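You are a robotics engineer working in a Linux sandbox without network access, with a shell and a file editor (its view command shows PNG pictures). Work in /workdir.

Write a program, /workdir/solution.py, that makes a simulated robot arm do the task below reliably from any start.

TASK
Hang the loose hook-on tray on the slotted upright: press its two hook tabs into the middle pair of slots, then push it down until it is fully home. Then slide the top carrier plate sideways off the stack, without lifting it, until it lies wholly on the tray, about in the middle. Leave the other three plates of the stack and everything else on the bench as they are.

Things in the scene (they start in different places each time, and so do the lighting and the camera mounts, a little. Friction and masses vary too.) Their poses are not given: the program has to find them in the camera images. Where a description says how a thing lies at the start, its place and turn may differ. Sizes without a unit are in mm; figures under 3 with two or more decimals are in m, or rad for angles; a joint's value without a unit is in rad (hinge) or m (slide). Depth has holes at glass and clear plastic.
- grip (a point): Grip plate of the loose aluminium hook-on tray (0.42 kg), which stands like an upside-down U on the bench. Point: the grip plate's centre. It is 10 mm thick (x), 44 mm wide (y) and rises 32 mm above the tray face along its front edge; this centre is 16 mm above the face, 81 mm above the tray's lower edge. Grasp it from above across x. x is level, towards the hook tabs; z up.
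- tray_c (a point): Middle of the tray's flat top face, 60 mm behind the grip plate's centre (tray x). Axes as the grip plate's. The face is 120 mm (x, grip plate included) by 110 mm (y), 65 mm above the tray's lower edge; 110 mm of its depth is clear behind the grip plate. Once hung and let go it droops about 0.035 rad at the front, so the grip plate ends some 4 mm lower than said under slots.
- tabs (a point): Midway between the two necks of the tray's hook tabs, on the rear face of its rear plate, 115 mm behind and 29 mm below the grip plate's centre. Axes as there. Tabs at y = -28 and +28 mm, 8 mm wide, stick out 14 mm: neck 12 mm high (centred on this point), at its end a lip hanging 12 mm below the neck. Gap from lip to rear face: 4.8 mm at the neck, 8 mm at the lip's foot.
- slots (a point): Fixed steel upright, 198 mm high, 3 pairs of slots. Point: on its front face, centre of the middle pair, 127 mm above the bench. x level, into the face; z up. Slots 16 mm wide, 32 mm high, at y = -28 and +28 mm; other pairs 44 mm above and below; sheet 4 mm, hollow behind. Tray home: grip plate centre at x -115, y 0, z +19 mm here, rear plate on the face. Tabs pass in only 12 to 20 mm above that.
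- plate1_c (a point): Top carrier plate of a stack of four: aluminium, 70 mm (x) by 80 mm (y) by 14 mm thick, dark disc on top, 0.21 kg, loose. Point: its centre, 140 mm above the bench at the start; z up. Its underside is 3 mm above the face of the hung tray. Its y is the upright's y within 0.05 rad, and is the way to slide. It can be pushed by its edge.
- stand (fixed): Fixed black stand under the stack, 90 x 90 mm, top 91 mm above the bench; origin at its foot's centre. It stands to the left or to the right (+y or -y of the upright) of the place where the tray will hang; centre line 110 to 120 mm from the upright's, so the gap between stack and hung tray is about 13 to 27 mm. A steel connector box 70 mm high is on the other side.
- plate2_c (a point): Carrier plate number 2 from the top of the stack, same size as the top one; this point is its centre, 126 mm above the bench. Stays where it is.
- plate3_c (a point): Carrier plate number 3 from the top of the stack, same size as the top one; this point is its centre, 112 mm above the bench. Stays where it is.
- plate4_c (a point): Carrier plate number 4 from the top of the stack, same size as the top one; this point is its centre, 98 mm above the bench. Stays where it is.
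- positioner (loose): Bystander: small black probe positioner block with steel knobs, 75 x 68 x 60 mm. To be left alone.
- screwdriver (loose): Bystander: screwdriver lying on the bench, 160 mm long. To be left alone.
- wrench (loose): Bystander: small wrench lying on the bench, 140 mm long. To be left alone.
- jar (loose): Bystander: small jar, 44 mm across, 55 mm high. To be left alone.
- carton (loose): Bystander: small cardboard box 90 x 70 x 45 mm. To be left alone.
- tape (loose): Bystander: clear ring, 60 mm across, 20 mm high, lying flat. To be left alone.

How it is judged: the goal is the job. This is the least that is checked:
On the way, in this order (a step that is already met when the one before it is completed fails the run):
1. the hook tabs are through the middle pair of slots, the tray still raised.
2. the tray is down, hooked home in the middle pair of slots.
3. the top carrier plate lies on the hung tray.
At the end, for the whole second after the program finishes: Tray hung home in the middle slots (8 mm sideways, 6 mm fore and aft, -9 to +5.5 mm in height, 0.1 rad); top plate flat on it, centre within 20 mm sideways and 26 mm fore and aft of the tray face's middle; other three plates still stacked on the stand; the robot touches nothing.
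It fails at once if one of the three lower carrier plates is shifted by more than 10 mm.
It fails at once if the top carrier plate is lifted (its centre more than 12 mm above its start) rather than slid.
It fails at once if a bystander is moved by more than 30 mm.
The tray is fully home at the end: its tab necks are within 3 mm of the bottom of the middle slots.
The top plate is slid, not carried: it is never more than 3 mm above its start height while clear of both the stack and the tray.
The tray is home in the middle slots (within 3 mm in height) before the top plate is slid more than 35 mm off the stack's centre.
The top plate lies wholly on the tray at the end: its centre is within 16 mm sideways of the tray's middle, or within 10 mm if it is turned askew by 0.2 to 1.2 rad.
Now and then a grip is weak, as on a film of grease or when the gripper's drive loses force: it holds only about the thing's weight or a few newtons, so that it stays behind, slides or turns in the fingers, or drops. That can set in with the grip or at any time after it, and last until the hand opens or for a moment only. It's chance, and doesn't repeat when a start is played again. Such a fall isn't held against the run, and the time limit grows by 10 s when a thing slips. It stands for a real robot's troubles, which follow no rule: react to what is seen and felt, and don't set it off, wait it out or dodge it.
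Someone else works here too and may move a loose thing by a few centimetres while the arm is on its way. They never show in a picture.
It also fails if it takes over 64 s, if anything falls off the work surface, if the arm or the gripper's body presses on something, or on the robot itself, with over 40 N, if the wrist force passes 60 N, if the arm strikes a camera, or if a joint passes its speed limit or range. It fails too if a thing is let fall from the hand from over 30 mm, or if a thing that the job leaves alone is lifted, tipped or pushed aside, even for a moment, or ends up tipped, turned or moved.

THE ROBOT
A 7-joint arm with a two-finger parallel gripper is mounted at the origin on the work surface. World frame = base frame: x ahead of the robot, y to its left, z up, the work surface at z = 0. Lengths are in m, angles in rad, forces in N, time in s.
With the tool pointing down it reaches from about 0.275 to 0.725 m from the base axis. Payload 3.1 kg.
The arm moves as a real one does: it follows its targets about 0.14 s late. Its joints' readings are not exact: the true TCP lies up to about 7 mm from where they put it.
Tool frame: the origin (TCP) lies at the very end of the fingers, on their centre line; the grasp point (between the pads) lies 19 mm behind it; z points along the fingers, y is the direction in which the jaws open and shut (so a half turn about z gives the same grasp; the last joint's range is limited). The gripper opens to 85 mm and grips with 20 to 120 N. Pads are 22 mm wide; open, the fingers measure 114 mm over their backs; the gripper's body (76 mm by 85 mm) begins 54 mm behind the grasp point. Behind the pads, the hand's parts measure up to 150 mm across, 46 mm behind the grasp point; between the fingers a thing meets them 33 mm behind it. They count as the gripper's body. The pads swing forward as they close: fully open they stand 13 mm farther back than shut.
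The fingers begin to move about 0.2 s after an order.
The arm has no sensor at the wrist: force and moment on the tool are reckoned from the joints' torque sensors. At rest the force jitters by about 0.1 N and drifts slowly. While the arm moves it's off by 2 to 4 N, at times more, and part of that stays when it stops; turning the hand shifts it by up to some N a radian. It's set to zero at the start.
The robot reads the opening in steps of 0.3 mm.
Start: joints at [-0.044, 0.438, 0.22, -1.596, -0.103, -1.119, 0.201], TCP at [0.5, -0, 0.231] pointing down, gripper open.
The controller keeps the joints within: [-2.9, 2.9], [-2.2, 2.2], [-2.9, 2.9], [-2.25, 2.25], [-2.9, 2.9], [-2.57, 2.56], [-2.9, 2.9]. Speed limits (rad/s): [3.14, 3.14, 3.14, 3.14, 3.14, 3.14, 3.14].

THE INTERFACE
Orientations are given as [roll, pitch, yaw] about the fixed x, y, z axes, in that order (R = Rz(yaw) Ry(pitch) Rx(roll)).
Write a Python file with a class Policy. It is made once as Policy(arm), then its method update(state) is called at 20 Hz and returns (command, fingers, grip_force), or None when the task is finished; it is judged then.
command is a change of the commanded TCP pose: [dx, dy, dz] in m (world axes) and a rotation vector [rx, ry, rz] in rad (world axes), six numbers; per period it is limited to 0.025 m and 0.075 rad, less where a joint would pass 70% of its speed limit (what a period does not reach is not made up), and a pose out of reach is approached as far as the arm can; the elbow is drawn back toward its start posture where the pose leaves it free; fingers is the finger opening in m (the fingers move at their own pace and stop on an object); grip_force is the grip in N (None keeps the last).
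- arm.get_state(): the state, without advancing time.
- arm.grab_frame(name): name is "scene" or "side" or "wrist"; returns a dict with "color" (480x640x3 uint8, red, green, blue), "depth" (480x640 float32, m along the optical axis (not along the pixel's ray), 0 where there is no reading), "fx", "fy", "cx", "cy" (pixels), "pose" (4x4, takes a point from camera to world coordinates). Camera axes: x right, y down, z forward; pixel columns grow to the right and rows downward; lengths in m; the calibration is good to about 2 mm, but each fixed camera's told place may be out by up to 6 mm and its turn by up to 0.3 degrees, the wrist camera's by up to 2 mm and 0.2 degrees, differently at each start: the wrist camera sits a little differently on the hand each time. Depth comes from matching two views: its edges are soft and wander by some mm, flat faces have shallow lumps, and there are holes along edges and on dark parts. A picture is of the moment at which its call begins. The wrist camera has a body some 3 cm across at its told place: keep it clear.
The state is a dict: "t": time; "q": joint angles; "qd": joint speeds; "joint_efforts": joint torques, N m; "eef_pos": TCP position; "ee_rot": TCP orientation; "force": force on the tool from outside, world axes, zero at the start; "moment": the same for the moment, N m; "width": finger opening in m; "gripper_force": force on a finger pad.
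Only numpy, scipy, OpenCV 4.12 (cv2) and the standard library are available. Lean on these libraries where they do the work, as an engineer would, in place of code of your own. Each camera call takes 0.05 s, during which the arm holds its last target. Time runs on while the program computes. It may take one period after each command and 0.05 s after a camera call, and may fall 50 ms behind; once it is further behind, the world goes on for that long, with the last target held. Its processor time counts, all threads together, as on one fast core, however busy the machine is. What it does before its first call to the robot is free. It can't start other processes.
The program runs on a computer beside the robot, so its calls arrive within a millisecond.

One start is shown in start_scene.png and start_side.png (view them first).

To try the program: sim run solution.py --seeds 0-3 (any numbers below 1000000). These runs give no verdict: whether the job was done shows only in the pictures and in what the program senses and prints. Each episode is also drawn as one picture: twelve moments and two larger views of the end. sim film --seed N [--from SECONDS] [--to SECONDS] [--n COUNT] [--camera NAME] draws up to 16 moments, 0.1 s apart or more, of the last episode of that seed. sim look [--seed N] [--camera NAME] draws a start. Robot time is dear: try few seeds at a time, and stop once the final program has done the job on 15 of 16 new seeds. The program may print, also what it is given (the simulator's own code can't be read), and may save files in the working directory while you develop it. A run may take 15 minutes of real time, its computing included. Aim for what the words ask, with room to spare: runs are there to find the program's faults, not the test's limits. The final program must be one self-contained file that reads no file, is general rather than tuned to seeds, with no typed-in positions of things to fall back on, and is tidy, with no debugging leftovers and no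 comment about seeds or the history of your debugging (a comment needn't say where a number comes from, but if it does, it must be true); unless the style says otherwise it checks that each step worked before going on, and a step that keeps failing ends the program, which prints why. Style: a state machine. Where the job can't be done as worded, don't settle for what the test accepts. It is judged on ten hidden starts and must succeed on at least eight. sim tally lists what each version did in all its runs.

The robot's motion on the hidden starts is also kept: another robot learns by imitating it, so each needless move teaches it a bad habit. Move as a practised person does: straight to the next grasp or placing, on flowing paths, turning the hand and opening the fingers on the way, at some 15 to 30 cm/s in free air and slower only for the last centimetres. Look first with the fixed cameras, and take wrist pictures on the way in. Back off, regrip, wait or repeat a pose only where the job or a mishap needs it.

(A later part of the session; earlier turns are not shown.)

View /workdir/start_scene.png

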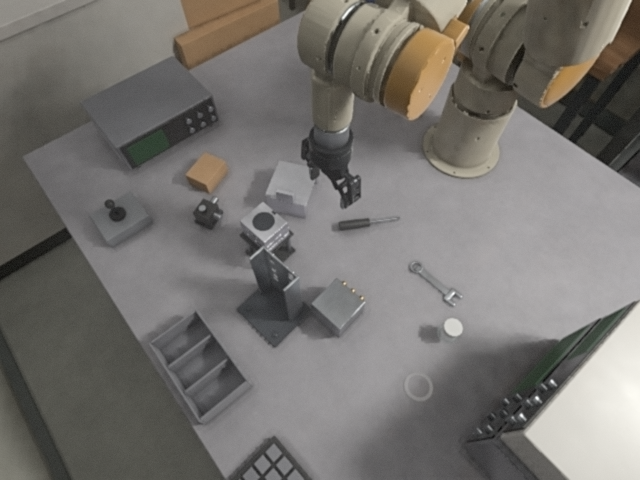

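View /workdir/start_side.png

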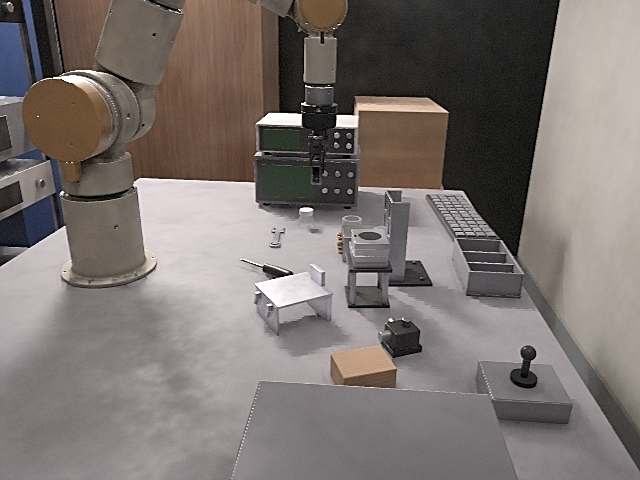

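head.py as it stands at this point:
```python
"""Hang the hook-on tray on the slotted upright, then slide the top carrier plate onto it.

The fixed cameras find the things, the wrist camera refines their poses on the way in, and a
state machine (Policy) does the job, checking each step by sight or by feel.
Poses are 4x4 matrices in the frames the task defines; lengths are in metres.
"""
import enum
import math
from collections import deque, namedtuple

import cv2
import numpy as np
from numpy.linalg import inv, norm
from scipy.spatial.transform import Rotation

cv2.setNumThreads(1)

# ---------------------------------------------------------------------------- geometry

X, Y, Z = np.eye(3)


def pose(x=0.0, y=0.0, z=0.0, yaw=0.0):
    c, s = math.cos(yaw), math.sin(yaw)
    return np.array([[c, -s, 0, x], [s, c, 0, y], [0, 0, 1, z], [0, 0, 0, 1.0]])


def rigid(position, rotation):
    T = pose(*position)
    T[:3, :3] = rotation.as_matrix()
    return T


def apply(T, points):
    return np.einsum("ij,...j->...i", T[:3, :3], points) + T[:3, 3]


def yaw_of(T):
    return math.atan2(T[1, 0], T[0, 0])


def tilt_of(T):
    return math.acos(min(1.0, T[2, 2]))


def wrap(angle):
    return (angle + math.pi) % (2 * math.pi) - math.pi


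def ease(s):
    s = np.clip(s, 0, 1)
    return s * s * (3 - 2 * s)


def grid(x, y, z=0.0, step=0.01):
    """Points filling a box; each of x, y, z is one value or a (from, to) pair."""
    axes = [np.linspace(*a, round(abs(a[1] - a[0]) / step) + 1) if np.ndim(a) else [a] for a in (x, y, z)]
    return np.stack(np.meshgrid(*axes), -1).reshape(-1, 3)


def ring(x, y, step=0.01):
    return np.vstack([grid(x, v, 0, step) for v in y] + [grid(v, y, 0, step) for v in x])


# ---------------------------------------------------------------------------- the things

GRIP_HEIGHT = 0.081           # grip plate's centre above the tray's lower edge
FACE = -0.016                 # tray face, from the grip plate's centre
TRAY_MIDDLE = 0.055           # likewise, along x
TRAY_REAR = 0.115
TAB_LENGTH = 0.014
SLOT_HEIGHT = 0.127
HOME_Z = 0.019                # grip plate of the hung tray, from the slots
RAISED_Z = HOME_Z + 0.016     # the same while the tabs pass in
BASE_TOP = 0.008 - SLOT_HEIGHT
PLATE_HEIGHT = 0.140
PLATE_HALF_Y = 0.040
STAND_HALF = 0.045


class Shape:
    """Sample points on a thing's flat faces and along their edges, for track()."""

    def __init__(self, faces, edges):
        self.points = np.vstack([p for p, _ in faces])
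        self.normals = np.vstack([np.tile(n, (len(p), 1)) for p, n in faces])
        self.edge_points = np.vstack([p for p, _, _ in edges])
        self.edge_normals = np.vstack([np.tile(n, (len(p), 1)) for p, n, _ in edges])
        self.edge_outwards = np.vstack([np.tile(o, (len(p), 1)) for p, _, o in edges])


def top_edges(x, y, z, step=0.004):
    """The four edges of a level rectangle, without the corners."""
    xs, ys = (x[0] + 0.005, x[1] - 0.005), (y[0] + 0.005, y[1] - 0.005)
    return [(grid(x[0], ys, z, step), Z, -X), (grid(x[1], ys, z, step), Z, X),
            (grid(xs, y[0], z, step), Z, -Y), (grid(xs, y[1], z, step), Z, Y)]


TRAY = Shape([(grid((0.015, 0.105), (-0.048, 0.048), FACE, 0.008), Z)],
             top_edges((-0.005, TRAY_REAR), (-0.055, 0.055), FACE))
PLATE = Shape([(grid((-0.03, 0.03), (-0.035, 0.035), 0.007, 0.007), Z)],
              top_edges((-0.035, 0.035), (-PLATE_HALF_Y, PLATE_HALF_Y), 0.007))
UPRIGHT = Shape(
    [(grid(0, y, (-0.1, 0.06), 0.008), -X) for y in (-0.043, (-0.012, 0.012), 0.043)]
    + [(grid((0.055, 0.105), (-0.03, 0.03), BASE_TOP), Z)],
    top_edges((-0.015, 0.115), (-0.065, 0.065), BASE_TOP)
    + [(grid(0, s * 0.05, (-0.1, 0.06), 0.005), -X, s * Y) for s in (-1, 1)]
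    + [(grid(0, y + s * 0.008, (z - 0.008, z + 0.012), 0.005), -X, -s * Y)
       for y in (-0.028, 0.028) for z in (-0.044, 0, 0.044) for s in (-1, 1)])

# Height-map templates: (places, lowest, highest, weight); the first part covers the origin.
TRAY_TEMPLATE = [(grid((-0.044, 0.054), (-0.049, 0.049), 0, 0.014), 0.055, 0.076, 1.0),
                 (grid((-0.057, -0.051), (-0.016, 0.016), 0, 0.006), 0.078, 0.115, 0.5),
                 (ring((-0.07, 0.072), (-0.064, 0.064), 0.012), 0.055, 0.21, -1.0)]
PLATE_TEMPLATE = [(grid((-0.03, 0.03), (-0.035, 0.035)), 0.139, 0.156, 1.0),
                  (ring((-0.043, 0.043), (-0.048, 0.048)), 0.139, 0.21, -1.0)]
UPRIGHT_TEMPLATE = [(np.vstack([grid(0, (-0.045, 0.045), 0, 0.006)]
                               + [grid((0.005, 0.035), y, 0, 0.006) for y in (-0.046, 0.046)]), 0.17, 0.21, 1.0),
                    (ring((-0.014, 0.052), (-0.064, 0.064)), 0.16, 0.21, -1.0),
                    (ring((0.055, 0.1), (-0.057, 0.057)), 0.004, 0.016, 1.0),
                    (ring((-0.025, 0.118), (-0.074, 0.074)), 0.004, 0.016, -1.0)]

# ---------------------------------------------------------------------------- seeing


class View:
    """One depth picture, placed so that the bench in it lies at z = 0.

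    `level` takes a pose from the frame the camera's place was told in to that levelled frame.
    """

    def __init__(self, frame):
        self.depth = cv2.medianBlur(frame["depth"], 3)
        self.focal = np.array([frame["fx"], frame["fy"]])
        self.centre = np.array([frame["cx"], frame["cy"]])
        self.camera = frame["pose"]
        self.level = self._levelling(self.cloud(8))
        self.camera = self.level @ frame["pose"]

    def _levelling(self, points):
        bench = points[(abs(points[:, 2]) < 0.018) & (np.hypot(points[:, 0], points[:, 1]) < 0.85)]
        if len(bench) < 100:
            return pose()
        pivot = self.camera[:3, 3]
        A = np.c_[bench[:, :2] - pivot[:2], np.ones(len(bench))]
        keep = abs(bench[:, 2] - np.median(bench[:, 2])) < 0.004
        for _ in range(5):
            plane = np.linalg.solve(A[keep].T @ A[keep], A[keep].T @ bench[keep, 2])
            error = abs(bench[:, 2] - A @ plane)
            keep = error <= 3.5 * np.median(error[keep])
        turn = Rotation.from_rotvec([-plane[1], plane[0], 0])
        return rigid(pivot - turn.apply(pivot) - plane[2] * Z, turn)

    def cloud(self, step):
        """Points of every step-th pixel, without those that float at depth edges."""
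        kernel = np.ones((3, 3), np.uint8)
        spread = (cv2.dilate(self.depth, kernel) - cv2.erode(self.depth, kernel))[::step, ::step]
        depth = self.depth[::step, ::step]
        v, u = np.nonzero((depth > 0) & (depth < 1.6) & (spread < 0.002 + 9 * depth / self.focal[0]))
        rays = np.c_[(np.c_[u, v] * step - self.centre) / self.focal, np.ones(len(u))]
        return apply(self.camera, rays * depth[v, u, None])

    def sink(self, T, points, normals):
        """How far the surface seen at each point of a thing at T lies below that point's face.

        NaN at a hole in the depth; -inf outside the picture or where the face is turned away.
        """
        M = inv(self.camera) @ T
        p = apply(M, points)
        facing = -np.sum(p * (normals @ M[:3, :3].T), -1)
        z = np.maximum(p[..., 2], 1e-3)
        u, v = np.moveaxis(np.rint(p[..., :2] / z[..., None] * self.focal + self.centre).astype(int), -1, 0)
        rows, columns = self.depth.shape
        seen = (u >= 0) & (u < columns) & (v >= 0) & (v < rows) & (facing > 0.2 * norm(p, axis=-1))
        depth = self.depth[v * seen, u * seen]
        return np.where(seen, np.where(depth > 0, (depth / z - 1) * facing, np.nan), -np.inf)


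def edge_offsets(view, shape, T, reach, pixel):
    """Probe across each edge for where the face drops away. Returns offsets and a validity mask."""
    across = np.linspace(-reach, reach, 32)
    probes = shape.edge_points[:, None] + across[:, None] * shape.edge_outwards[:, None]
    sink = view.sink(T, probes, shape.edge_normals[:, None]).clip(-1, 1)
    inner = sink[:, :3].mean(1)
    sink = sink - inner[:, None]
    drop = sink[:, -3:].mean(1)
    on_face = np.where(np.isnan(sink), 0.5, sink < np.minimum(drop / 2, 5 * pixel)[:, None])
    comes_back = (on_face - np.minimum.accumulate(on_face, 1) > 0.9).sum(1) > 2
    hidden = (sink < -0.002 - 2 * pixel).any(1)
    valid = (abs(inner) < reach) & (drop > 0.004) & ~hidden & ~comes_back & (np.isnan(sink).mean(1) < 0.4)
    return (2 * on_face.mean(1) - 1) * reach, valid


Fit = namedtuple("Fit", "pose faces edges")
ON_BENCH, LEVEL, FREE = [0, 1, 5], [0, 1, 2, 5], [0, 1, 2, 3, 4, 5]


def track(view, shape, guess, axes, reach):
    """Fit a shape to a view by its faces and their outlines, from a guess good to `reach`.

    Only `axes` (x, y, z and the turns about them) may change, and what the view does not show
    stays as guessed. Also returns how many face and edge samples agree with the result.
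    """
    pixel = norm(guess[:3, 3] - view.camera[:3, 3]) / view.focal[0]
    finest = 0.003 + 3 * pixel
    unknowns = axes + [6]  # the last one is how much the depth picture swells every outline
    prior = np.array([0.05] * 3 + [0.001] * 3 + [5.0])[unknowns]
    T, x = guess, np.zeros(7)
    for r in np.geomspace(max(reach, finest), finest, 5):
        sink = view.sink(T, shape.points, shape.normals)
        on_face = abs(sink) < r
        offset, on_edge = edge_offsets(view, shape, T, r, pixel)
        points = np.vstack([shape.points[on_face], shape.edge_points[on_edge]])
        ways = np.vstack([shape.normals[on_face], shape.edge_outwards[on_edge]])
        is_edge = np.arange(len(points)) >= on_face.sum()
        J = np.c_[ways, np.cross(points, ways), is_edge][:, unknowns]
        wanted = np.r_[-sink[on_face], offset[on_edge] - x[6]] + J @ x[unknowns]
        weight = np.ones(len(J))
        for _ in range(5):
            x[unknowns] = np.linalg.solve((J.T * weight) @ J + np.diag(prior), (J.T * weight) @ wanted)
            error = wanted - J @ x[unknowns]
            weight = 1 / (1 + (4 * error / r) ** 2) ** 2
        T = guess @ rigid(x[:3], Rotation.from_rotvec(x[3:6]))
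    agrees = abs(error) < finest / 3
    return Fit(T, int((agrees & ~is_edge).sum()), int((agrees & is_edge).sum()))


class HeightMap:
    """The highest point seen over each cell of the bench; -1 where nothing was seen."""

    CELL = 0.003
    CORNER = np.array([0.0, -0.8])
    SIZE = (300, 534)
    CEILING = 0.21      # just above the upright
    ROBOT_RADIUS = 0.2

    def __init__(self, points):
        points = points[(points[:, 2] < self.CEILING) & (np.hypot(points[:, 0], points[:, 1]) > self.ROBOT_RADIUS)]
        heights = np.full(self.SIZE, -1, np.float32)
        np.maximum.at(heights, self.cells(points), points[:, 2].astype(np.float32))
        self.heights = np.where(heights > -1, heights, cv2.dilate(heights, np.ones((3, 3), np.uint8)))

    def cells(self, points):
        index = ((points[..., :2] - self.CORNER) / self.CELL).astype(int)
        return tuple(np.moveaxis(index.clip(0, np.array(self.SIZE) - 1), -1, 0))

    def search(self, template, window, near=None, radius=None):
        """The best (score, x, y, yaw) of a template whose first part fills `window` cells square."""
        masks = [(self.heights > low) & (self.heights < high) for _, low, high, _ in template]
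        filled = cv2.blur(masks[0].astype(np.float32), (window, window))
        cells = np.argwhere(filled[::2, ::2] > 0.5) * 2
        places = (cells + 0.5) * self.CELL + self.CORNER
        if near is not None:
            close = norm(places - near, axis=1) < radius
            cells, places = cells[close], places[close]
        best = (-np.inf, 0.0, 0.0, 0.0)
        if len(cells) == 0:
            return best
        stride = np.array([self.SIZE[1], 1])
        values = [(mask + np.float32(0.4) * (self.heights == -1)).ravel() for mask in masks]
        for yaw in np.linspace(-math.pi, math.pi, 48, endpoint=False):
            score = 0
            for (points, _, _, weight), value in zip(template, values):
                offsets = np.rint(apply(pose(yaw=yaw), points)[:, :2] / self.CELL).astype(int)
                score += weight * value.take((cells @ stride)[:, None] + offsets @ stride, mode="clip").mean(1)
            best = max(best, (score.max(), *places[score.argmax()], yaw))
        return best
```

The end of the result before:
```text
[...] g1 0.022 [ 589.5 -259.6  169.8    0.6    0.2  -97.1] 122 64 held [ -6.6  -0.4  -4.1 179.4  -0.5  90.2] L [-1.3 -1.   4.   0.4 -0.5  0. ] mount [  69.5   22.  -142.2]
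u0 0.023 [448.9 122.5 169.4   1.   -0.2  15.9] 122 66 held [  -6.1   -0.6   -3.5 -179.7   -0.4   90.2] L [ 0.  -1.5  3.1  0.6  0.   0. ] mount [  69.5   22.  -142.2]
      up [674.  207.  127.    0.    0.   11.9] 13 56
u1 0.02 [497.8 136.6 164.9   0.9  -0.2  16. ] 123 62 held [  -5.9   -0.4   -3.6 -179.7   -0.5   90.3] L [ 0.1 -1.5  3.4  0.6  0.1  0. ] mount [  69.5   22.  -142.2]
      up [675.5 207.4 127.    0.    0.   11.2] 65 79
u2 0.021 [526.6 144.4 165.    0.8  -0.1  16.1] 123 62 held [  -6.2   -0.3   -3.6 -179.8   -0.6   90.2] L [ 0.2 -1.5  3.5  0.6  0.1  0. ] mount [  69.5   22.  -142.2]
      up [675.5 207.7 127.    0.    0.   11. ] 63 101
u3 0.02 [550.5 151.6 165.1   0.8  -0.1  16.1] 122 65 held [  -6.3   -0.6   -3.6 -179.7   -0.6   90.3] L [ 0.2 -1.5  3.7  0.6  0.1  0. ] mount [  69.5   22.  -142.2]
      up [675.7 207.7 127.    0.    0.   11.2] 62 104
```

```bash
cd /workdir; export OPENBLAS_NUM_THREADS=1
sed -i 's/top_edges((-0.015, 0.115)/top_edges((-0.015, 0.105)/; s/grid((0.055, 0.105), (-0.03, 0.03), BASE_TOP)/grid((0.055, 0.095), (-0.03, 0.03), BASE_TOP)/; s/ring((0.055, 0.1), (-0.057, 0.057))/ring((0.05, 0.094), (-0.057, 0.057))/; s/ring((-0.025, 0.118)/ring((-0.027, 0.111)/' head.py
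cat > tail.py <<'E'


def find_tray(heights, views, near=None):
    """Search for the tray standing on the bench; None if it is not to be seen."""
    score, x, y, yaw = heights.search(TRAY_TEMPLATE, 21, near, 0.07)
    if score < 0.85:
        return None
    guess = pose(x, y, GRIP_HEIGHT, yaw) @ pose(-TRAY_MIDDLE)
    fits = [track(view, TRAY, guess, ON_BENCH, 0.018) for view in views]
    return max(fits, key=lambda fit: fit.edges).pose


def is_good(fit):
    return fit.faces >= 50 and fit.edges >= 25


# ---------------------------------------------------------------------------- moving

PERIOD = 0.05
ARM_LAG = 0.14
POINTING_DOWN = np.diag([1.0, -1.0, -1.0, 1.0])
FLAT, HEIGHT, ALL = np.array([1, 1, 0, 1, 1, 1]), np.array([0, 0, 1, 0, 0, 0]), np.ones(6)


def hand_pose(state):
    return rigid(state["eef_pos"], Rotation.from_euler("xyz", state["ee_rot"]))


def to_vector(hand, near_yaw):
    """A hand pose as (x, y, z, yaw, tilt about x, tilt about y), with the yaw nearest to near_yaw."""
    upright = hand @ POINTING_DOWN
    yaw = near_yaw + wrap(yaw_of(upright) - near_yaw)
    tilt = Rotation.from_matrix((upright @ pose(yaw=-yaw))[:3, :3]).as_rotvec()
    return np.r_[hand[:3, 3], yaw, tilt[:2]]


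def to_rotation(vector):
    return Rotation.from_rotvec([*vector[4:], 0]) * Rotation.from_euler("xz", [math.pi, vector[3]])


def travel_time(change):
    """Time for a stroke that peaks at about 0.3 m/s and 1.3 rad/s."""
    return max(norm(change[:3]) / 0.2, abs(change[3]) / 0.87, 0.3)


class Mover:
    """Moves the hand by a sum of smooth strokes, so that strokes which overlap flow together."""

    def __init__(self, state):
        self.clock = 0.0
        self.strokes = []
        self.goal = to_vector(hand_pose(state), 0.0)
        self.sent = self.goal.copy()
        self.history = deque([(state["t"], self.sent.copy())], 8)
        self.trim = np.zeros(6)
        self.touching = False

    def along(self, path, duration, delay=0.0):
        """Add a stroke through evenly spaced offsets from the present goal."""
        self.strokes.append((self.clock + delay, duration, path))
        self.goal = self.goal + path[-1]

    def by(self, change, duration=None, delay=0.0):
        self.along(np.array([0 * change, change]), duration or travel_time(change), delay)

    def change_to(self, hand):
        return to_vector(hand, self.goal[3]) - self.goal

    def to(self, hand, duration=None, axes=ALL, delay=0.0):
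        self.by(self.change_to(hand) * axes, duration, delay)

    def steer(self, hand, axes=ALL):
        """Shift the end of the motion under way to a better known place."""
        change = self.change_to(hand) * axes
        self.by(change, max(travel_time(change), 0.6 * self.time_left()))
        return norm(change[:3])

    def halt(self, state=None):
        """Drop all strokes; with a state, also give up the lead that the target has over the hand."""
        self.strokes = []
        self.goal = to_vector(hand_pose(state), self.sent[3]) if state else self.sent.copy()

    def time_left(self):
        return max([start + duration - self.clock for start, duration, _ in self.strokes], default=0.0)

    def command(self, state):
        self.clock += PERIOD
        self.strokes = [s for s in self.strokes if s[0] + s[1] > self.clock]
        target = self.goal.copy()
        for start, duration, path in self.strokes:
            at = ease((self.clock - start) / duration) * (len(path) - 1)
            target += [np.interp(at, range(len(path)), axis) for axis in path.T] - path[-1]
        step = target - self.sent
        step /= max(1, norm(step[:3]) / 0.022, norm(step[3:]) / 0.07)
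        before, self.sent = self.sent + self.trim, self.sent + step
        self._update_trim(state)
        after = self.sent + self.trim
        return np.r_[(after - before)[:3], (to_rotation(after) * to_rotation(before).inv()).as_rotvec()]

    def _update_trim(self, state):
        """Commands are relative, so while slow and free, take out any offset from what was sent."""
        times, targets = map(np.array, zip(*self.history))
        expected = np.array([np.interp(state["t"] - ARM_LAG, times, axis) for axis in targets.T])
        moved = abs(self.sent - targets[0])
        if not self.touching:
            error = expected - to_vector(hand_pose(state), expected[3])
            calm = math.exp(-(norm(moved[:3]) / 0.02) ** 2 - (moved[3] / 0.1) ** 2)
            self.trim = self.trim + (0.1 * calm * error).clip(-0.002, 0.002)
        self.history.append((state["t"], self.sent))


class RoutePlanner:
    """Finds a curve on which the carried tray passes round everything too tall to pass over."""

    TALL = 0.078
    CLEARANCE = 0.022
    LEAST_REACH = 0.285
    OUTLINE = ring((-0.06, 0.074), (-0.055, 0.055), 0.02)[:, :2] @ [1, 1j]

    def __init__(self, heights, tray):
        tall = heights.heights > self.TALL
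        tall[heights.cells(apply(tray, grid((-0.025, 0.13), (-0.07, 0.07), 0, 0.002)))] = False
        self.cells = heights.cells
        self.room = cv2.distanceTransform((~tall).astype(np.uint8), cv2.DIST_L2, 5) * heights.CELL

    def plan(self, start, end, turn):
        """Evenly spaced (x, y, yaw) offsets of the grip plate between two poses of the tray."""
        a, b = (complex(*apply(T, TRAY_MIDDLE * X)[:2]) for T in (start, end))
        s = np.linspace(0, 1, 40)
        routes = []
        for share in (0.1, 0.3, 0.5, 0.7):
            for bulge in np.linspace(-0.5, 0.5, 15):
                middle = (1 - s) ** 2 * a + 2 * s * (1 - s) * (a + (b - a) * complex(share, bulge)) + s ** 2 * b
                for first, last in ((0, 0.95), (0, 0.7), (0.25, 0.95)):
                    yaw = turn * np.interp(s, [first, last], [0, 1])
                    heading = np.exp(1j * (yaw_of(start) + yaw))
                    grip = middle - TRAY_MIDDLE * heading
                    outline = middle[:, None] + heading[:, None] * self.OUTLINE
                    room = self.room[self.cells(np.stack([outline.real, outline.imag], -1))].min(1)
                    lack = (self.CLEARANCE - room).clip(0) + (self.LEAST_REACH - abs(grip)).clip(0)
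                    steps = np.hypot(abs(np.diff(grip)), 0.2 * np.diff(yaw))
                    routes.append((steps.sum() + 3 * lack.sum(), grip - grip[0], yaw, steps))
        _, grip, yaw, steps = min(routes, key=lambda route: route[0])
        length = np.r_[0, steps.cumsum()]
        even = np.linspace(0, length[-1], len(s))
        return np.column_stack([np.interp(even, length, v) for v in (grip.real, grip.imag, yaw)]), length[-1]


# ---------------------------------------------------------------------------- the job

GRIP_FORCE = 100.0
OPEN_WIDE, OPEN_A_LITTLE, SHUT = 0.048, 0.030, 0.0
GRASP_DEPTH = 0.010           # fingertips below the grip plate's centre
HOVER = 0.065                 # fingertips above their place on the grip plate
WRIST_RANGE = 2.6             # of the last joint, kept to in choosing the grasp
PUSH_HEIGHT = 0.1375          # fingertips: over the second plate, under the top of a plate on the tray
FINGER_BACK = 0.008           # from the shut fingers' centre line to where they push
MOST_TRIES = 4


class State(enum.Enum):
    SURVEY = enum.auto()
    APPROACH = enum.auto()
    GRASP = enum.auto()
    CARRY = enum.auto()
    LINE_UP = enum.auto()
    INSERT = enum.auto()
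    SEAT = enum.auto()
    RELEASE = enum.auto()
    REACH_PLATE = enum.auto()
    PUSH = enum.auto()
    WITHDRAW = enum.auto()
    BACK_OUT = enum.auto()
    FIND_AGAIN = enum.auto()
    DONE = enum.auto()


class GiveUp(Exception):
    """The job cannot go on; the message says why."""


class Slipped(Exception):
    """The tray is no longer held as it should be."""


class Policy:
    """Each state is the method of the same name: it yields once a period and returns the next state."""

    def __init__(self, arm):
        self.arm = arm
        self.state = None
        self.mover = None
        self.fingers = 0.085
        self.level = pose()       # from the joints' reading of a pose to the levelled frame
        self.tray = self.upright = self.plate = None
        self.held = None          # the tray in the hand's frame while it is gripped
        self.tries = dict.fromkeys(State, 0)
        self.trouble = ""
        self.machine = self.run()

    def update(self, state):
        self.state = state
        try:
            next(self.machine)
        except StopIteration:
            return None
        return self.mover.command(self.state), self.fingers, GRIP_FORCE

    def run(self):
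        current = State.SURVEY
        try:
            while current is not State.DONE:
                self.tries[current] += 1
                if self.tries[current] > MOST_TRIES:
                    raise GiveUp(f"{current.name} keeps failing: {self.trouble}")
                try:
                    current = yield from getattr(self, current.name.lower())()
                except Slipped as slip:
                    current = self.retry(State.FIND_AGAIN, str(slip))
            print("Done: the tray is home and the top plate lies on it.")
        except GiveUp as reason:
            print(f"Stopped: {reason}.")

    def retry(self, state, trouble):
        print(f"{self.state['t']:.1f} s: {trouble}")
        self.trouble = trouble
        return state

    # ------------------------------------------------------------------ helpers

    def wait(self, duration, stop=lambda: False):
        """Let the motion run; returns True as soon as `stop` does. Watches the grip meanwhile."""
        end = self.mover.clock + duration
        while self.mover.clock < end - 1e-6:
            yield
            if self.held is not None and self.state["width"] < 0.004:
                raise Slipped("the tray left the fingers")
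            if stop():
                return True
        return False

    def finish(self, extra=0.0, stop=lambda: False):
        """Wait until `extra` seconds after (or, if negative, before) the strokes end."""
        return (yield from self.wait(self.mover.time_left() + extra, stop))

    def resistance(self, direction, limit):
        """A test for the force against `direction` having grown by `limit` from now."""
        rest = self.state["force"].copy()
        return lambda: (rest - self.state["force"]) @ direction > limit

    def look(self):
        """Take a wrist picture; if the tray is gripped, measure how it sits in the hand."""
        self.state = self.arm.get_state()
        view = View(self.arm.grab_frame("wrist"))
        self.level = view.level
        if self.held is not None:
            fit = track(view, TRAY, self.hand() @ self.held, FREE, 0.012)
            if not is_good(fit):
                raise Slipped("the tray is not where the hand took it")
            self.tray, self.held = fit.pose, inv(self.hand()) @ fit.pose
        return view

    def look_at_upright(self, reach):
        fit = track(self.look(), UPRIGHT, self.upright, ON_BENCH, reach)
        if fit.edges >= 8:
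            self.upright = fit.pose

    def hand(self):
        return self.level @ hand_pose(self.state)

    def reading(self, hand):
        return inv(self.level) @ hand

    def grasp_pose(self, above=0.0):
        return self.reading(self.tray @ pose(z=above - GRASP_DEPTH, yaw=self.quarter_turn) @ POINTING_DOWN)

    def carry_pose(self, x, z):
        """The hand pose that holds the grip plate at (x, 0, z) from the slots, square to the face."""
        return self.reading(self.upright @ pose(x, self.side_step, z) @ inv(self.held))

    def push_pose(self, x, y, height):
        return self.reading(self.upright @ pose(x, y, height - SLOT_HEIGHT) @ POINTING_DOWN)

    def choose_grasp(self):
        """Pick which way round to grip; returns the hand's yaw for it.

        With a positive quarter turn the wrist camera sees the slots, which is worth some turning.
        """
        now = self.mover.goal
        options = []
        for quarter_turn in (math.pi / 2, -math.pi / 2):
            for laps in (-1, 0, 1):
                yaw = yaw_of(self.tray) + quarter_turn + 2 * math.pi * laps
                swing = math.atan2(self.tray[1, 3], self.tray[0, 3]) - math.atan2(now[1], now[0])
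                last_joint = self.state["q"][6] + swing - (yaw - now[3])
                cost = (abs(yaw - now[3]) + abs(yaw_of(self.upright) + quarter_turn - yaw)
                        + 1.0 * (quarter_turn < 0) + 100 * max(0, abs(last_joint) - WRIST_RANGE))
                options.append((cost, quarter_turn, yaw))
        _, self.quarter_turn, yaw = min(options)
        return yaw

    def look_at_tray(self):
        """Update the standing tray's pose from the wrist, searching round it if it has been moved."""
        view = self.look()
        fit = track(view, TRAY, self.tray, FREE, 0.015)
        if fit.faces < 100 or fit.edges < 50:
            found = find_tray(HeightMap(view.cloud(2)), [view], apply(self.tray, TRAY_MIDDLE * X)[:2])
            if found is None:
                return False
            fit = track(view, TRAY, found, FREE, 0.008)
        if is_good(fit):
            self.tray = fit.pose
        return is_good(fit)

    def register_scene(self):
        """Place the upright as the arm reads places, by finding the carried tray in the scene picture."""
        self.state = self.arm.get_state()
        tray = self.hand() @ self.held
        fit = track(View(self.arm.grab_frame("scene")), TRAY, tray, LEVEL, 0.02)
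        if is_good(fit):
            shift = apply(tray, TRAY_MIDDLE * X) - apply(fit.pose, TRAY_MIDDLE * X)
            self.upright = pose(*shift[:2]) @ self.scene_upright

    def hook_error(self):
        """Where the tabs are from their place when the tray is home, in the upright's axes."""
        return apply(inv(self.upright) @ self.tray, TRAY_REAR * X) - HOME_Z * Z

    # ------------------------------------------------------------------ states

    def survey(self):
        scene, side = (View(self.arm.grab_frame(name)) for name in ("scene", "side"))
        heights = HeightMap(np.vstack([scene.cloud(1), side.cloud(1)]))
        self.tray = find_tray(heights, [scene, side])
        plate_score, *stack, _ = heights.search(PLATE_TEMPLATE, 15)
        upright_score, x, y, yaw = heights.search(UPRIGHT_TEMPLATE, 1, stack, 0.18)
        self.state = self.arm.get_state()
        self.mover = Mover(self.state)
        if self.tray is None or plate_score < 0.5 or upright_score < 1.0:
            yield
            return self.retry(State.SURVEY, "the tray, the stack or the upright is not to be seen")
        guess = pose(x, y, SLOT_HEIGHT, yaw) @ pose(-0.004)
        self.upright = self.scene_upright = track(scene, UPRIGHT, guess, ON_BENCH, 0.02).pose
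        plate = track(scene, PLATE, pose(*stack, PLATE_HEIGHT, yaw_of(self.upright)), ON_BENCH, 0.012).pose
        self.stack = (inv(self.upright) @ plate)[:3, 3]
        self.planner = RoutePlanner(heights, self.tray)
        return State.APPROACH

    def approach(self):
        """Go over the grip plate and down onto it, following the tray with the wrist camera."""
        mover = self.mover
        self.fingers = OPEN_WIDE
        change = to_vector(self.grasp_pose(HOVER), self.choose_grasp()) - mover.goal
        change = to_vector(self.grasp_pose(HOVER), mover.goal[3] + change[3]) - mover.goal
        duration = travel_time(change)
        mover.by(change * FLAT, duration)
        mover.by(change * HEIGHT, max(0.65 * duration, travel_time(change * HEIGHT)), delay=0.45 * duration)
        yield from self.wait(0.75 * duration)
        if self.look_at_tray():
            mover.steer(self.grasp_pose(HOVER))
        for _ in range(MOST_TRIES):
            yield from self.finish(-0.1)
            yield
            if not self.look_at_tray():
                return self.retry(State.FIND_AGAIN, "the tray is not under the hand")
            if mover.steer(self.grasp_pose(HOVER)) < 0.008:
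                break
        mover.to(self.grasp_pose(), 0.6)
        blocked = self.resistance(-Z, 12.0)
        if (yield from self.finish(-0.05, blocked)):
            mover.halt(self.state)
            return self.retry(State.FIND_AGAIN, "the fingers met something on the way down")
        return State.GRASP

    def grasp(self):
        self.fingers = SHUT
        yield from self.wait(0.15)
        self.mover.touching = True
        yield from self.wait(0.9, lambda: self.state["gripper_force"] > 0.7 * GRIP_FORCE)
        if not 0.005 < self.state["width"] < 0.013:
            return self.retry(State.FIND_AGAIN, "the fingers did not close on the grip plate")
        self.held = inv(self.hand()) @ self.tray
        self.side_step = 0.0
        self.look()
        return State.CARRY

    def carry(self):
        """Lift the tray and bring it round the stack, in line with the slots."""
        mover = self.mover
        mouth = self.stack[0] - STAND_HALF - 0.026 - TAB_LENGTH - TRAY_REAR
        height = RAISED_Z + 0.006
        mover.to(self.carry_pose(mouth, height), 0.7, HEIGHT)
        yield from self.wait(0.3)
        mover.touching = False
        turn = yaw_of(self.upright) + self.quarter_turn - mover.goal[3]
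        route, length = self.planner.plan(self.tray, self.upright @ pose(mouth), turn)
        path = np.zeros((len(route), 6))
        path[:, [0, 1, 3]] = route
        duration = max(length / 0.21, 0.6)
        mover.along(path, duration, delay=0.1)
        for share in (0.22, 0.25):
            yield from self.wait(share * duration)
            self.look()
        mover.steer(self.carry_pose(mouth, height))
        yield from self.wait(0.27 * duration)
        self.register_scene()
        mover.steer(self.carry_pose(mouth, height))
        yield from self.finish(-0.25)
        return State.LINE_UP

    def line_up(self):
        """Bring the tabs to a centimetre before the slots, correcting by wrist pictures."""
        mover = self.mover
        before = -TRAY_REAR - TAB_LENGTH - 0.011
        change = mover.change_to(self.carry_pose(before, RAISED_Z))
        mover.by(change, 1.5 * travel_time(change))
        yield from self.finish(-0.3)
        self.look_at_upright(0.009)
        mover.steer(self.carry_pose(before, RAISED_Z))
        for _ in range(MOST_TRIES):
            yield from self.finish()
            self.look_at_upright(0.006)
            if mover.steer(self.carry_pose(before, RAISED_Z)) < 0.004:
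                break
        return State.INSERT

    def insert(self):
        """Press the tabs through the slots until the rear plate meets the face."""
        mover = self.mover
        mover.to(self.carry_pose(0.002 - TRAY_REAR, RAISED_Z), 0.9)
        met = self.resistance(self.upright[:3, 0], 8.0)
        yield from self.wait(0.3)
        mover.touching = True
        if (yield from self.finish(0.1, met)):
            mover.halt(self.state)
        self.look_at_upright(0.005)
        if self.hook_error()[0] < -0.005:
            return self.retry(State.BACK_OUT, "the tabs did not go into the slots")
        return State.SEAT

    def seat(self):
        """Push the tray down until the necks bear on the bottom of the slots."""
        mover = self.mover
        mover.to(self.carry_pose(-TRAY_REAR, HOME_Z - 0.003), 0.8, HEIGHT)
        if (yield from self.finish(0.15, self.resistance(-Z, 20.0))):
            mover.halt(self.state)
        self.look()
        if self.hook_error()[2] > 0.002:
            return self.retry(State.SEAT, "the tray is not fully down")
        return State.RELEASE

    def back_out(self):
        """Draw the tabs back, and aim a little to one side for the next try."""
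        self.side_step = 0.004 * (-1) ** self.tries[State.BACK_OUT]
        self.mover.by(np.r_[-0.01 * self.upright[:3, 0], 0, 0, 0], 0.4)
        yield from self.finish(-0.1)
        self.mover.touching = False
        return State.LINE_UP

    def find_again(self):
        """After a slip or a miss: open, rise clear and look for the tray afresh."""
        mover = self.mover
        self.held = None
        self.fingers = OPEN_WIDE
        mover.halt()
        yield from self.wait(0.3)
        mover.touching = False
        mover.by(HEIGHT * max(0, 0.19 - mover.goal[2]), 0.6)
        yield from self.finish(0.1)
        views = [self.look()] + [View(self.arm.grab_frame(name)) for name in ("scene", "side")]
        tray = find_tray(HeightMap(np.vstack([view.cloud(1) for view in views])), views)
        if tray is None:
            raise GiveUp("the tray no longer stands on the bench where it could be gripped")
        self.tray = tray
        return State.APPROACH

    def release(self):
        """Let go, rise off the grip plate and see that the tray hangs home."""
        mover = self.mover
        self.held = None
        self.fingers = OPEN_A_LITTLE
        mover.halt(self.state)
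        yield from self.wait(0.6, lambda: self.state["width"] > 0.014)
        mover.by(0.04 * HEIGHT, 0.45)
        yield from self.wait(0.3)
        mover.touching = False
        fit = track(self.look(), TRAY, self.tray, FREE, 0.01)
        self.tray = fit.pose
        if not is_good(fit) or abs(self.hook_error()[2]) > 0.003 or tilt_of(self.tray) > 0.08:
            raise GiveUp("the tray does not hang home")
        return State.REACH_PLATE

    def reach_plate(self):
        """Shut the fingers and bring them down beside the top plate's far edge."""
        mover = self.mover
        self.outward = math.copysign(1, self.stack[1])
        self.tray_y = apply(inv(self.upright) @ self.tray, TRAY_MIDDLE * X)[1]
        behind = self.outward * (PLATE_HALF_Y + FINGER_BACK + 0.012)
        above = PUSH_HEIGHT + 0.04
        change = mover.change_to(self.push_pose(self.stack[0], self.stack[1] + behind, above))
        mover.by(change, delay=0.05)
        yield from self.wait(0.4)
        self.fingers = SHUT
        yield from self.finish(-0.25)
        fit = track(self.look(), PLATE, self.upright @ pose(*self.stack), FREE, 0.014)
        if not is_good(fit):
            raise GiveUp("the top plate is not on the stack")
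        self.plate = fit.pose
        x, y, _ = (inv(self.upright) @ self.plate)[:3, 3]
        mover.steer(self.push_pose(x, y + behind, above), FLAT)
        mover.to(self.push_pose(x, y + behind, PUSH_HEIGHT), 0.55, HEIGHT, delay=0.1)
        yield from self.finish(-0.05)
        return State.PUSH

    def push(self):
        """Slide the plate to the tray's middle, watching where it gets to."""
        mover = self.mover
        x = (inv(self.upright) @ self.plate)[0, 3]
        mover.to(self.push_pose(x, self.tray_y + self.outward * (PLATE_HALF_Y + FINGER_BACK), PUSH_HEIGHT), 2.2)
        yield from self.wait(0.5)
        while mover.time_left() > 0:
            place = inv(self.upright) @ self.plate
            place[1, 3] = (inv(self.upright) @ self.hand())[1, 3] - self.outward * (PLATE_HALF_Y + FINGER_BACK)
            fit = track(self.look(), PLATE, self.upright @ place, FREE, 0.01)
            if is_good(fit):
                self.plate = fit.pose
            yield from self.wait(0.2)
        return State.WITHDRAW

    def withdraw(self):
        mover = self.mover
        yield from self.finish(0.05)
        mover.by(np.r_[0.008 * self.outward * self.upright[:3, 1], 0, 0, 0], 0.3)
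        mover.by(0.045 * HEIGHT, 0.5, delay=0.15)
        yield from self.finish(0.1)
        view = self.look()
        tray = track(view, TRAY, self.tray, FREE, 0.008)
        plate = track(view, PLATE, self.tray @ pose(0.063, 0, FACE + 0.007), FREE, 0.016)
        return State.DONE
E
cat > dbg.py <<'E'


import pickle as _pk
np.set_printoptions(suppress=True,linewidth=200)
def _show(T): return np.r_[T[:3,3]*1000,Rotation.from_matrix(T[:3,:3]).as_euler('xyz',degrees=True)].round(1)
_track=track; _P=Policy; _me=[]
def track(view,shape,guess,axes,reach):
    f=_track(view,shape,guess,axes,reach); p=_me[0]
    nm='tray' if shape is TRAY else 'plate' if shape is PLATE else 'up'
    rel=_show(inv(p.upright)@f.pose) if p.upright is not None else _show(f.pose)
    p.notes.append(f"{p.state['t']:.2f} {p.cur} {nm} f{view.focal[0]:.0f} {rel} {f.faces}/{f.edges}"+(f" held {_show(inv(p.hand())@f.pose)}" if nm!='up' and view.focal[0]<400 else ''))
    return f
class _Arm:
    def __init__(s,a,p): s.a=a; s.p=p
    def get_state(s): return s.a.get_state()
    def grab_frame(s,n):
        st=s.a.get_state(); f=s.a.grab_frame(n); s.p.pics.append((n,s.p.cur,st,f)); return f
class Policy(_P):
    def __init__(s,arm):
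        s.log=[]; s.pics=[]; s.notes=[]; s.cur=''; _me[:]=[s]
        _P.__init__(s,_Arm(arm,s))
        for st in State:
            n=st.name.lower()
            if hasattr(s,n):
                def w(f=getattr(s,n),n=n): s.cur=n; return f()
                setattr(s,n,w)
    def update(s,st):
        try: r=_P.update(s,st)
        except Exception:
            import traceback; print(traceback.format_exc()); r=None
        if r is not None and 'inject' in globals(): r=inject(s,st,r)
        s.log.append((s.cur,st,s.mover.sent.copy(),s.mover.trim.copy(),s.upright,s.level))
        if r is None:
            k=int(abs(s.pics[0][3]['pose'][0,3])*1e6)%10000; print('id',k,'turn',getattr(s,'quarter_turn',0),'stack',s.stack.round(3),_show(s.upright)); print(*s.notes[-2:],sep='\n')
            _pk.dump((s.log,s.notes,s.pics),open(f'/workdir/data/r{k}.pkl','wb'))
        return r
E
cat > mk.sh <<'E'
cd /workdir; cat head.py tail.py > solution.py; cat solution.py dbg.py > dev.py
E
cat > lg.py <<'E'
import sys,pickle,numpy as np
from head import *
np.set_printoptions(suppress=True,linewidth=200,precision=1)
log,notes,pics=pickle.load(open(f'data/r{sys.argv[1]}.pkl','rb'))
if len(sys.argv)==2 or sys.argv[2]=='n': print(*notes,sep='\n')
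for c,st,sent,trim,U,L in log:
    if c in sys.argv[2:] or 'all' in sys.argv:
        I=inv(U)@L
        print(f"{st['t']:.2f} {c:8s}",apply(I,st['eef_pos'])*1000,(sent[:3]-st['eef_pos'])@U[:3,:3]*1000,'F',st['force']@U[:3,:3],'M',st['moment']@U[:3,:3]*10,'w',round(st['width']*1000,1),round(st['gripper_force']),'trim',trim[:3]*1000,round(st['q'][6],2))
E
sh mk.sh; sim run dev.py --seeds 0-1
```

```text
seed 0: ran (1.51 s, 0.11 s of it while the program computed)
  peaks (forces smoothed over 0.04 s; joint_speed as a share of its limit): {'wrist_N': 0.48, 'joint_speed': 0.0}
  printed:
    Traceback (most recent call last):
      File "/workdir/dev.py", line 833, in update
        try: r=_P.update(s,st)
               ~~~~~~~~~^^^^^^
      File "/workdir/dev.py", line 471, in update
        next(self.machine)
        ~~~~^^^^^^^^^^^^^^
      File "/workdir/dev.py", line 484, in run
        current = yield from getattr(self, current.name.lower())()
                  ^^^^^^^^^^^^^^^^^^^^^^^^^^^^^^^^^^^^^^^^^^^^^^^^
      File "/workdir/dev.py", line 619, in approach
        change = to_vector(self.grasp_pose(HOVER), self.choose_grasp()) - mover.goal
                           ~~~~~~~~~~~~~~~^^^^^^^
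      File "/workdir/dev.py", line 542, in grasp_pose
        return self.reading(self.tray @ pose(z=above - GRASP_DEPTH, yaw=self.quarter_turn) @ POINTING_DOWN)
                                                                        ^^^^^^^^^^^^^^^^^
    AttributeError: 'Policy' object has no attribute 'quarter_turn'
    
    id 9010 turn 0 stack [-0.055 -0.105  0.013] [579.9 154.  127.    0.    0.  -11. ]
    0.21 survey up f416 [579.9 154.  127.    0.    0.  -11. ] 35/75
    0.21 survey plate f416 [ -55.  -104.9   13.     0.     0.    -1.3] 107/67
seed 1: ran (1.53 s, 0.13 s of it while the program computed)
  peaks (forces smoothed over 0.04 s; joint_speed as a share of its limit): {'wrist_N': 0.48, 'joint_speed': 0.0}
  printed:
    Traceback (most recent call last):
      File "/workdir/dev.py", line 833, in update
        try: r=_P.update(s,st)
               ~~~~~~~~~^^^^^^
      File "/workdir/dev.py", line 471, in update
        next(self.machine)
        ~~~~^^^^^^^^^^^^^^
      File "/workdir/dev.py", line 484, in run
        current = yield from getattr(self, current.name.lower())()
                  ^^^^^^^^^^^^^^^^^^^^^^^^^^^^^^^^^^^^^^^^^^^^^^^^
      File "/workdir/dev.py", line 619, in approach
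        change = to_vector(self.grasp_pose(HOVER), self.choose_grasp()) - mover.goal
                           ~~~~~~~~~~~~~~~^^^^^^^
      File "/workdir/dev.py", line 542, in grasp_pose
        return self.reading(self.tray @ pose(z=above - GRASP_DEPTH, yaw=self.quarter_turn) @ POINTING_DOWN)
                                                                        ^^^^^^^^^^^^^^^^^
    AttributeError: 'Policy' object has no attribute 'quarter_turn'
    
    id 1803 turn 0 stack [-0.05  -0.12   0.013] [678.3 206.1 127.    0.    0.   10.5]
    0.23 survey up f416 [678.3 206.1 127.    0.    0.   10.5] 35/73
    0.23 survey plate f416 [ -50.3 -120.3   13.     0.     0.     0.6] 108/65
2 run
```

```bash
cd /workdir; python3 - <<'E'
s=open('tail.py').read()
s=s.replace("""        change = to_vector(self.grasp_pose(HOVER), self.choose_grasp()) - mover.goal
        change = to_vector(self.grasp_pose(HOVER), mover.goal[3] + change[3]) - mover.goal
""","""        self.quarter_turn, yaw = self.choose_grasp()
        change = to_vector(self.grasp_pose(HOVER), yaw) - mover.goal
""").replace("""        _, self.quarter_turn, yaw = min(options)
        return yaw""","        return min(options)[1:]").replace("returns the hand's yaw for it.","returns the hand's turn from the tray, and its yaw.")
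open('tail.py','w').write(s)
E
sh mk.sh; sim run dev.py --seeds 0-1; python3 lg.py 9010; python3 lg.py 1803
```

```text
seed 0: ran (17.28 s, 0.08 s of it while the program computed)
  peaks (forces smoothed over 0.04 s; joint_speed as a share of its limit): {'wrist_N': 15.06, 'joint_speed': 0.48}
  printed:
    Done: the tray is home and the top plate lies on it.
    id 9010 turn -1.5707963267948966 stack [-0.055 -0.105  0.013] [570.8 158.7 127.    0.    0.  -10.4]
    15.93 withdraw tray f385 [-112.7    0.5   16.3    0.4   -1.2   -1.1] 42/29 held [ -61.6  -54.3   38.8 -179.8    1.     1. ]
    15.93 withdraw plate f385 [-56.   -0.7   8.1   0.1  -2.    2.9] 103/48 held [ -4.9 -53.1  47.2 179.9   1.8  -3. ]
seed 1: ran (16.97 s, 0.17 s of it while the program computed)
  peaks (forces smoothed over 0.04 s; joint_speed as a share of its limit): {'wrist_N': 15.46, 'joint_speed': 0.32}
  printed:
    Done: the tray is home and the top plate lies on it.
    id 1803 turn 1.5707963267948966 stack [-0.05  -0.12   0.013] [675.2 208.3 127.    0.    0.   11.2]
    15.62 withdraw tray f385 [-116.5   -4.1   14.9    0.1   -2.1   -0. ] 39/22 held [ -65.8  -56.4   41.  -180.     1.9   -0.1]
    15.62 withdraw plate f385 [-53.2  -1.7   8.2   0.2  -1.9   1.6] 105/49 held [  -2.4  -58.9   47.8 -179.8    1.8   -1.7]
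seed 0 drawn, picture: /workdir/pics/film_14_0.png
seed 1 drawn, picture: /workdir/pics/film_14_1.png
2 run
0.00 survey tray f416 [ 454.4 -339.8   81.     0.     0.    40.6] 155/83
0.00 survey tray f509 [ 450.8 -341.6   81.     0.     0.    35.9] 124/74
0.18 survey up f416 [579.9 154.  127.    0.    0.  -11. ] 35/75
0.18 survey plate f416 [ -55.  -104.9   13.     0.     0.    -1.3] 107/67
1.53 approach tray f385 [ -36.7 -509.6  -45.9    0.     0.1   50.4] 156/97 held [  25.7   72.9  131.1 -178.5   -0.   -77.3]
2.13 approach tray f385 [ -36.9 -509.2  -46.     0.     0.    50.5] 142/79 held [  -5.6    0.6   67.6 -179.     0.2  -90.3]
3.23 grasp tray f385 [ -36.7 -509.5  -46.    -0.1    0.    50.8] 109/49 held [  -1.6    2.6   -6.8 -179.5    0.1  -90.3]
4.23 carry tray f385 [ -64.5 -490.2   51.5   -0.     0.2   47.4] 110/47 held [  -1.5    2.6   -6.8 -179.6   -0.   -90. ]
5.03 carry tray f385 [-177.6 -359.5   52.7   -0.1    0.1   32. ] 109/45 held [  -1.6    2.4   -6.9 -179.5   -0.1  -90.3]
5.88 carry tray f416 [-244.  -146.5   51.1   -0.3   -0.2    9.5] 156/78
7.13 line_up tray f385 [-188.8    2.    44.4   -0.1    0.2    0. ] 110/45 held [  -1.3    2.5   -6.9 -179.5   -0.1  -90.4]
7.13 line_up up f385 [ 0.3  1.7  0.   0.   0.  -1. ] 1/10
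7.48 line_up tray f385 [-142.4   -0.9   40.1   -0.5    0.1    0.5] 110/47 held [  -1.5    2.4   -6.8 -179.5    0.   -90.4]
7.48 line_up up f385 [ 0.6  0.2  0.   0.   0.  -0.2] 3/6
8.38 insert tray f385 [-114.8   -0.4   37.8   -0.7    0.4    0.4] 109/36 held [  -1.4    2.6   -6.7 -179.5   -0.1  -90.8]
8.38 insert up f385 [-1.4  0.4  0.   0.   0.   1.7] 4/8
9.38 seat tray f385 [-112.9    2.6   20.3   -1.2    0.5   -0.7] 108/39 held [  -1.4    2.5   -6.8 -179.3    0.4  -91.1]
10.03 release tray f385 [-115.2    2.6   15.2    0.1   -1.8   -1. ] 114/53 held [  -3.9    6.7   11.8 -177.1    3.   -90.8]
11.73 reach_plate plate f385 [ -51.8 -108.7   13.2   -0.     0.2   -0.4] 92/43 held [  -2.3  -39.2   42.8 -179.7   -0.9  -10.2]
12.88 push plate f385 [ -51.2 -108.8   13.2   -0.1    0.1   -0.3] 77/40 held [ -2.  -50.4  -1.1 179.8  -0.8   0.4]
13.13 push plate f385 [-52.  -98.3  13.2  -0.1   0.2  -0.3] 74/38 held [ -2.5 -49.3  -1.4 179.7  -0.7   0.3]
13.38 push plate f385 [-52.9 -83.9  13.3  -0.1   0.3   0. ] 74/36 held [ -2.7 -49.3  -1.6 179.8  -0.6  -0.1]
13.63 push plate f385 [-53.4 -67.8  13.2  -0.1   0.2   0.2] 74/38 held [ -2.8 -49.4  -1.6 179.8  -0.5  -0.3]
13.88 push plate f385 [-53.8 -51.   12.   -3.8   0.1  -0.1] 75/37 held [ -3.  -49.4  -0.4 176.1  -0.4  -0.1]
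14.13 push plate f385 [-54.4 -34.9  11.3  -3.6  -0.7   0.4] 74/38 held [ -3.5 -49.2   0.3 176.2   0.4  -0.6]
14.38 push plate f385 [-55.  -25.1   8.3  -0.2  -1.5   0.6] 72/37 held [ -3.8 -43.9   3.4 179.6   1.3  -0.8]
14.63 push plate f385 [-55.7 -12.6   8.2  -0.1  -1.6   1.6] 71/38 held [ -4.3 -44.1   3.4 179.7   1.4  -1.8]
14.88 push plate f385 [-56.2  -4.3   8.1  -0.   -1.7   2.5] 71/37 held [ -5.1 -44.    3.5 179.8   1.5  -2.6]
15.93 withdraw tray f385 [-112.7    0.5   16.3    0.4   -1.2   -1.1] 42/29 held [ -61.6  -54.3   38.8 -179.8    1.     1. ]
15.93 withdraw plate f385 [-56.   -0.7   8.1   0.1  -2.    2.9] 103/48 held [ -4.9 -53.1  47.2 179.9   1.8  -3. ]
0.00 survey tray f416 [ 592.3 -262.6   81.     0.     0.   -98.2] 137/93
0.00 survey tray f509 [ 592.1 -272.6   81.     0.     0.   -95.6] 151/79
0.28 survey up f416 [678.3 206.1 127.    0.    0.   10.5] 35/73
0.28 survey plate f416 [ -50.3 -120.3   13.     0.     0.     0.6] 108/65
1.43 approach tray f385 [-172.1 -440.2  -46.1   -0.    -0.  -107.7] 156/97 held [ 18.8  49.5 125.8 179.   -0.4  90.6]
1.93 approach tray f385 [-171.3 -440.2  -46.1    0.    -0.  -107.7] 148/88 held [ -1.2  -0.6  65.2 179.6  -0.   89.7]
3.02 grasp tray f385 [-171.5 -440.6  -46.1    0.1   -0.  -108. ] 126/67 held [ -3.   -0.4  -5.2 179.4  -0.2  90.2]
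4.03 carry tray f385 [-183.4 -415.8   50.2   -0.1    0.3 -102.1] 126/64 held [ -3.3  -0.2  -5.1 179.4  -0.3  90. ]
4.83 carry tray f385 [-227.1 -280.5   51.7    0.1    0.3  -69.9] 126/65 held [ -3.1  -0.4  -5.2 179.4  -0.3  90. ]
5.67 carry tray f416 [-250.1 -109.5   50.2    0.6    0.1  -22.6] 150/72
6.78 line_up tray f385 [-191.2    0.7   44.7    1.    -0.1    0.1] 126/66 held [ -3.1  -0.4  -5.4 179.2  -0.4  89.8]
6.78 line_up up f385 [ 2.8 -0.2  0.   0.   0.   0.6] 61/75
7.12 line_up tray f385 [-144.8    2.1   39.7    1.    -0.1   -0.2] 126/67 held [ -3.1  -0.5  -5.2 179.4  -0.3  90. ]
7.12 line_up up f385 [ 0.2  0.6  0.   0.   0.  -0.1] 56/77
8.07 insert tray f385 [-114.3   -1.9   37.7    0.4    0.6    0. ] 126/41 held [ -3.3   0.   -5.3 179.4  -0.5  89.9]
8.07 insert up f385 [-0.1  0.2  0.   0.   0.   0.2] 37/71
9.07 seat tray f385 [-114.6   -4.5   20.4    0.6    0.6    0.1] 126/47 held [ -3.4  -0.2  -5.2 179.3   0.1  89.8]
9.72 release tray f385 [-117.    -4.1   15.2   -0.    -1.8    0. ] 121/50 held [ -2.9  -3.   12.5 178.1   3.   89.8]
11.43 reach_plate plate f385 [ -51.3 -119.5   13.1   -0.     0.1   -0.7] 101/56 held [  6.7 -43.1  44.3 180.   -0.9   9.3]
12.57 push plate f385 [ -51.6 -119.5   13.2   -0.     0.2   -1.3] 78/34 held [  -0.4  -54.2   -4.3 -179.9   -0.4    0.9]
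12.82 push plate f385 [ -51.5 -108.4   13.1   -0.1    0.3    0.3] 75/37 held [  -1.6  -51.4   -1.1 -179.9   -0.7   -0.4]
13.07 push plate f385 [-51.6 -92.   13.2  -0.1   0.2   0.7] 75/37 held [  -1.7  -51.2   -0.8 -180.    -0.6   -0.8]
13.32 push plate f385 [-51.7 -75.4  13.1  -0.7   0.2   0.9] 75/37 held [ -1.7 -51.1  -0.5 179.5  -0.5  -0.9]
13.57 push plate f385 [-51.8 -57.8  11.8  -3.7  -0.1   0.6] 76/39 held [ -1.6 -51.    0.6 176.4  -0.2  -0.6]
13.82 push plate f385 [-52.  -41.3  11.3  -4.1  -1.3   1.2] 75/38 held [ -1.8 -50.6   1.3 176.    1.   -1.3]
14.07 push plate f385 [-52.6 -30.8   8.3  -0.   -1.5   1.5] 74/38 held [  -2.4  -45.7    4.3 -180.     1.2   -1.5]
14.32 push plate f385 [-53.  -17.7   8.2   0.   -1.7   1.8] 72/36 held [  -2.8  -45.9    4.4 -179.9    1.4   -1.8]
14.57 push plate f385 [-53.2  -8.5   8.3   0.   -1.7   2.3] 72/38 held [  -3.   -46.     4.2 -180.     1.4   -2.3]
15.62 withdraw tray f385 [-116.5   -4.1   14.9    0.1   -2.1   -0. ] 39/22 held [ -65.8  -56.4   41.  -180.     1.9   -0.1]
15.62 withdraw plate f385 [-53.2  -1.7   8.2   0.2  -1.9   1.6] 105/49 held [  -2.4  -58.9   47.8 -179.8    1.8   -1.7]
```

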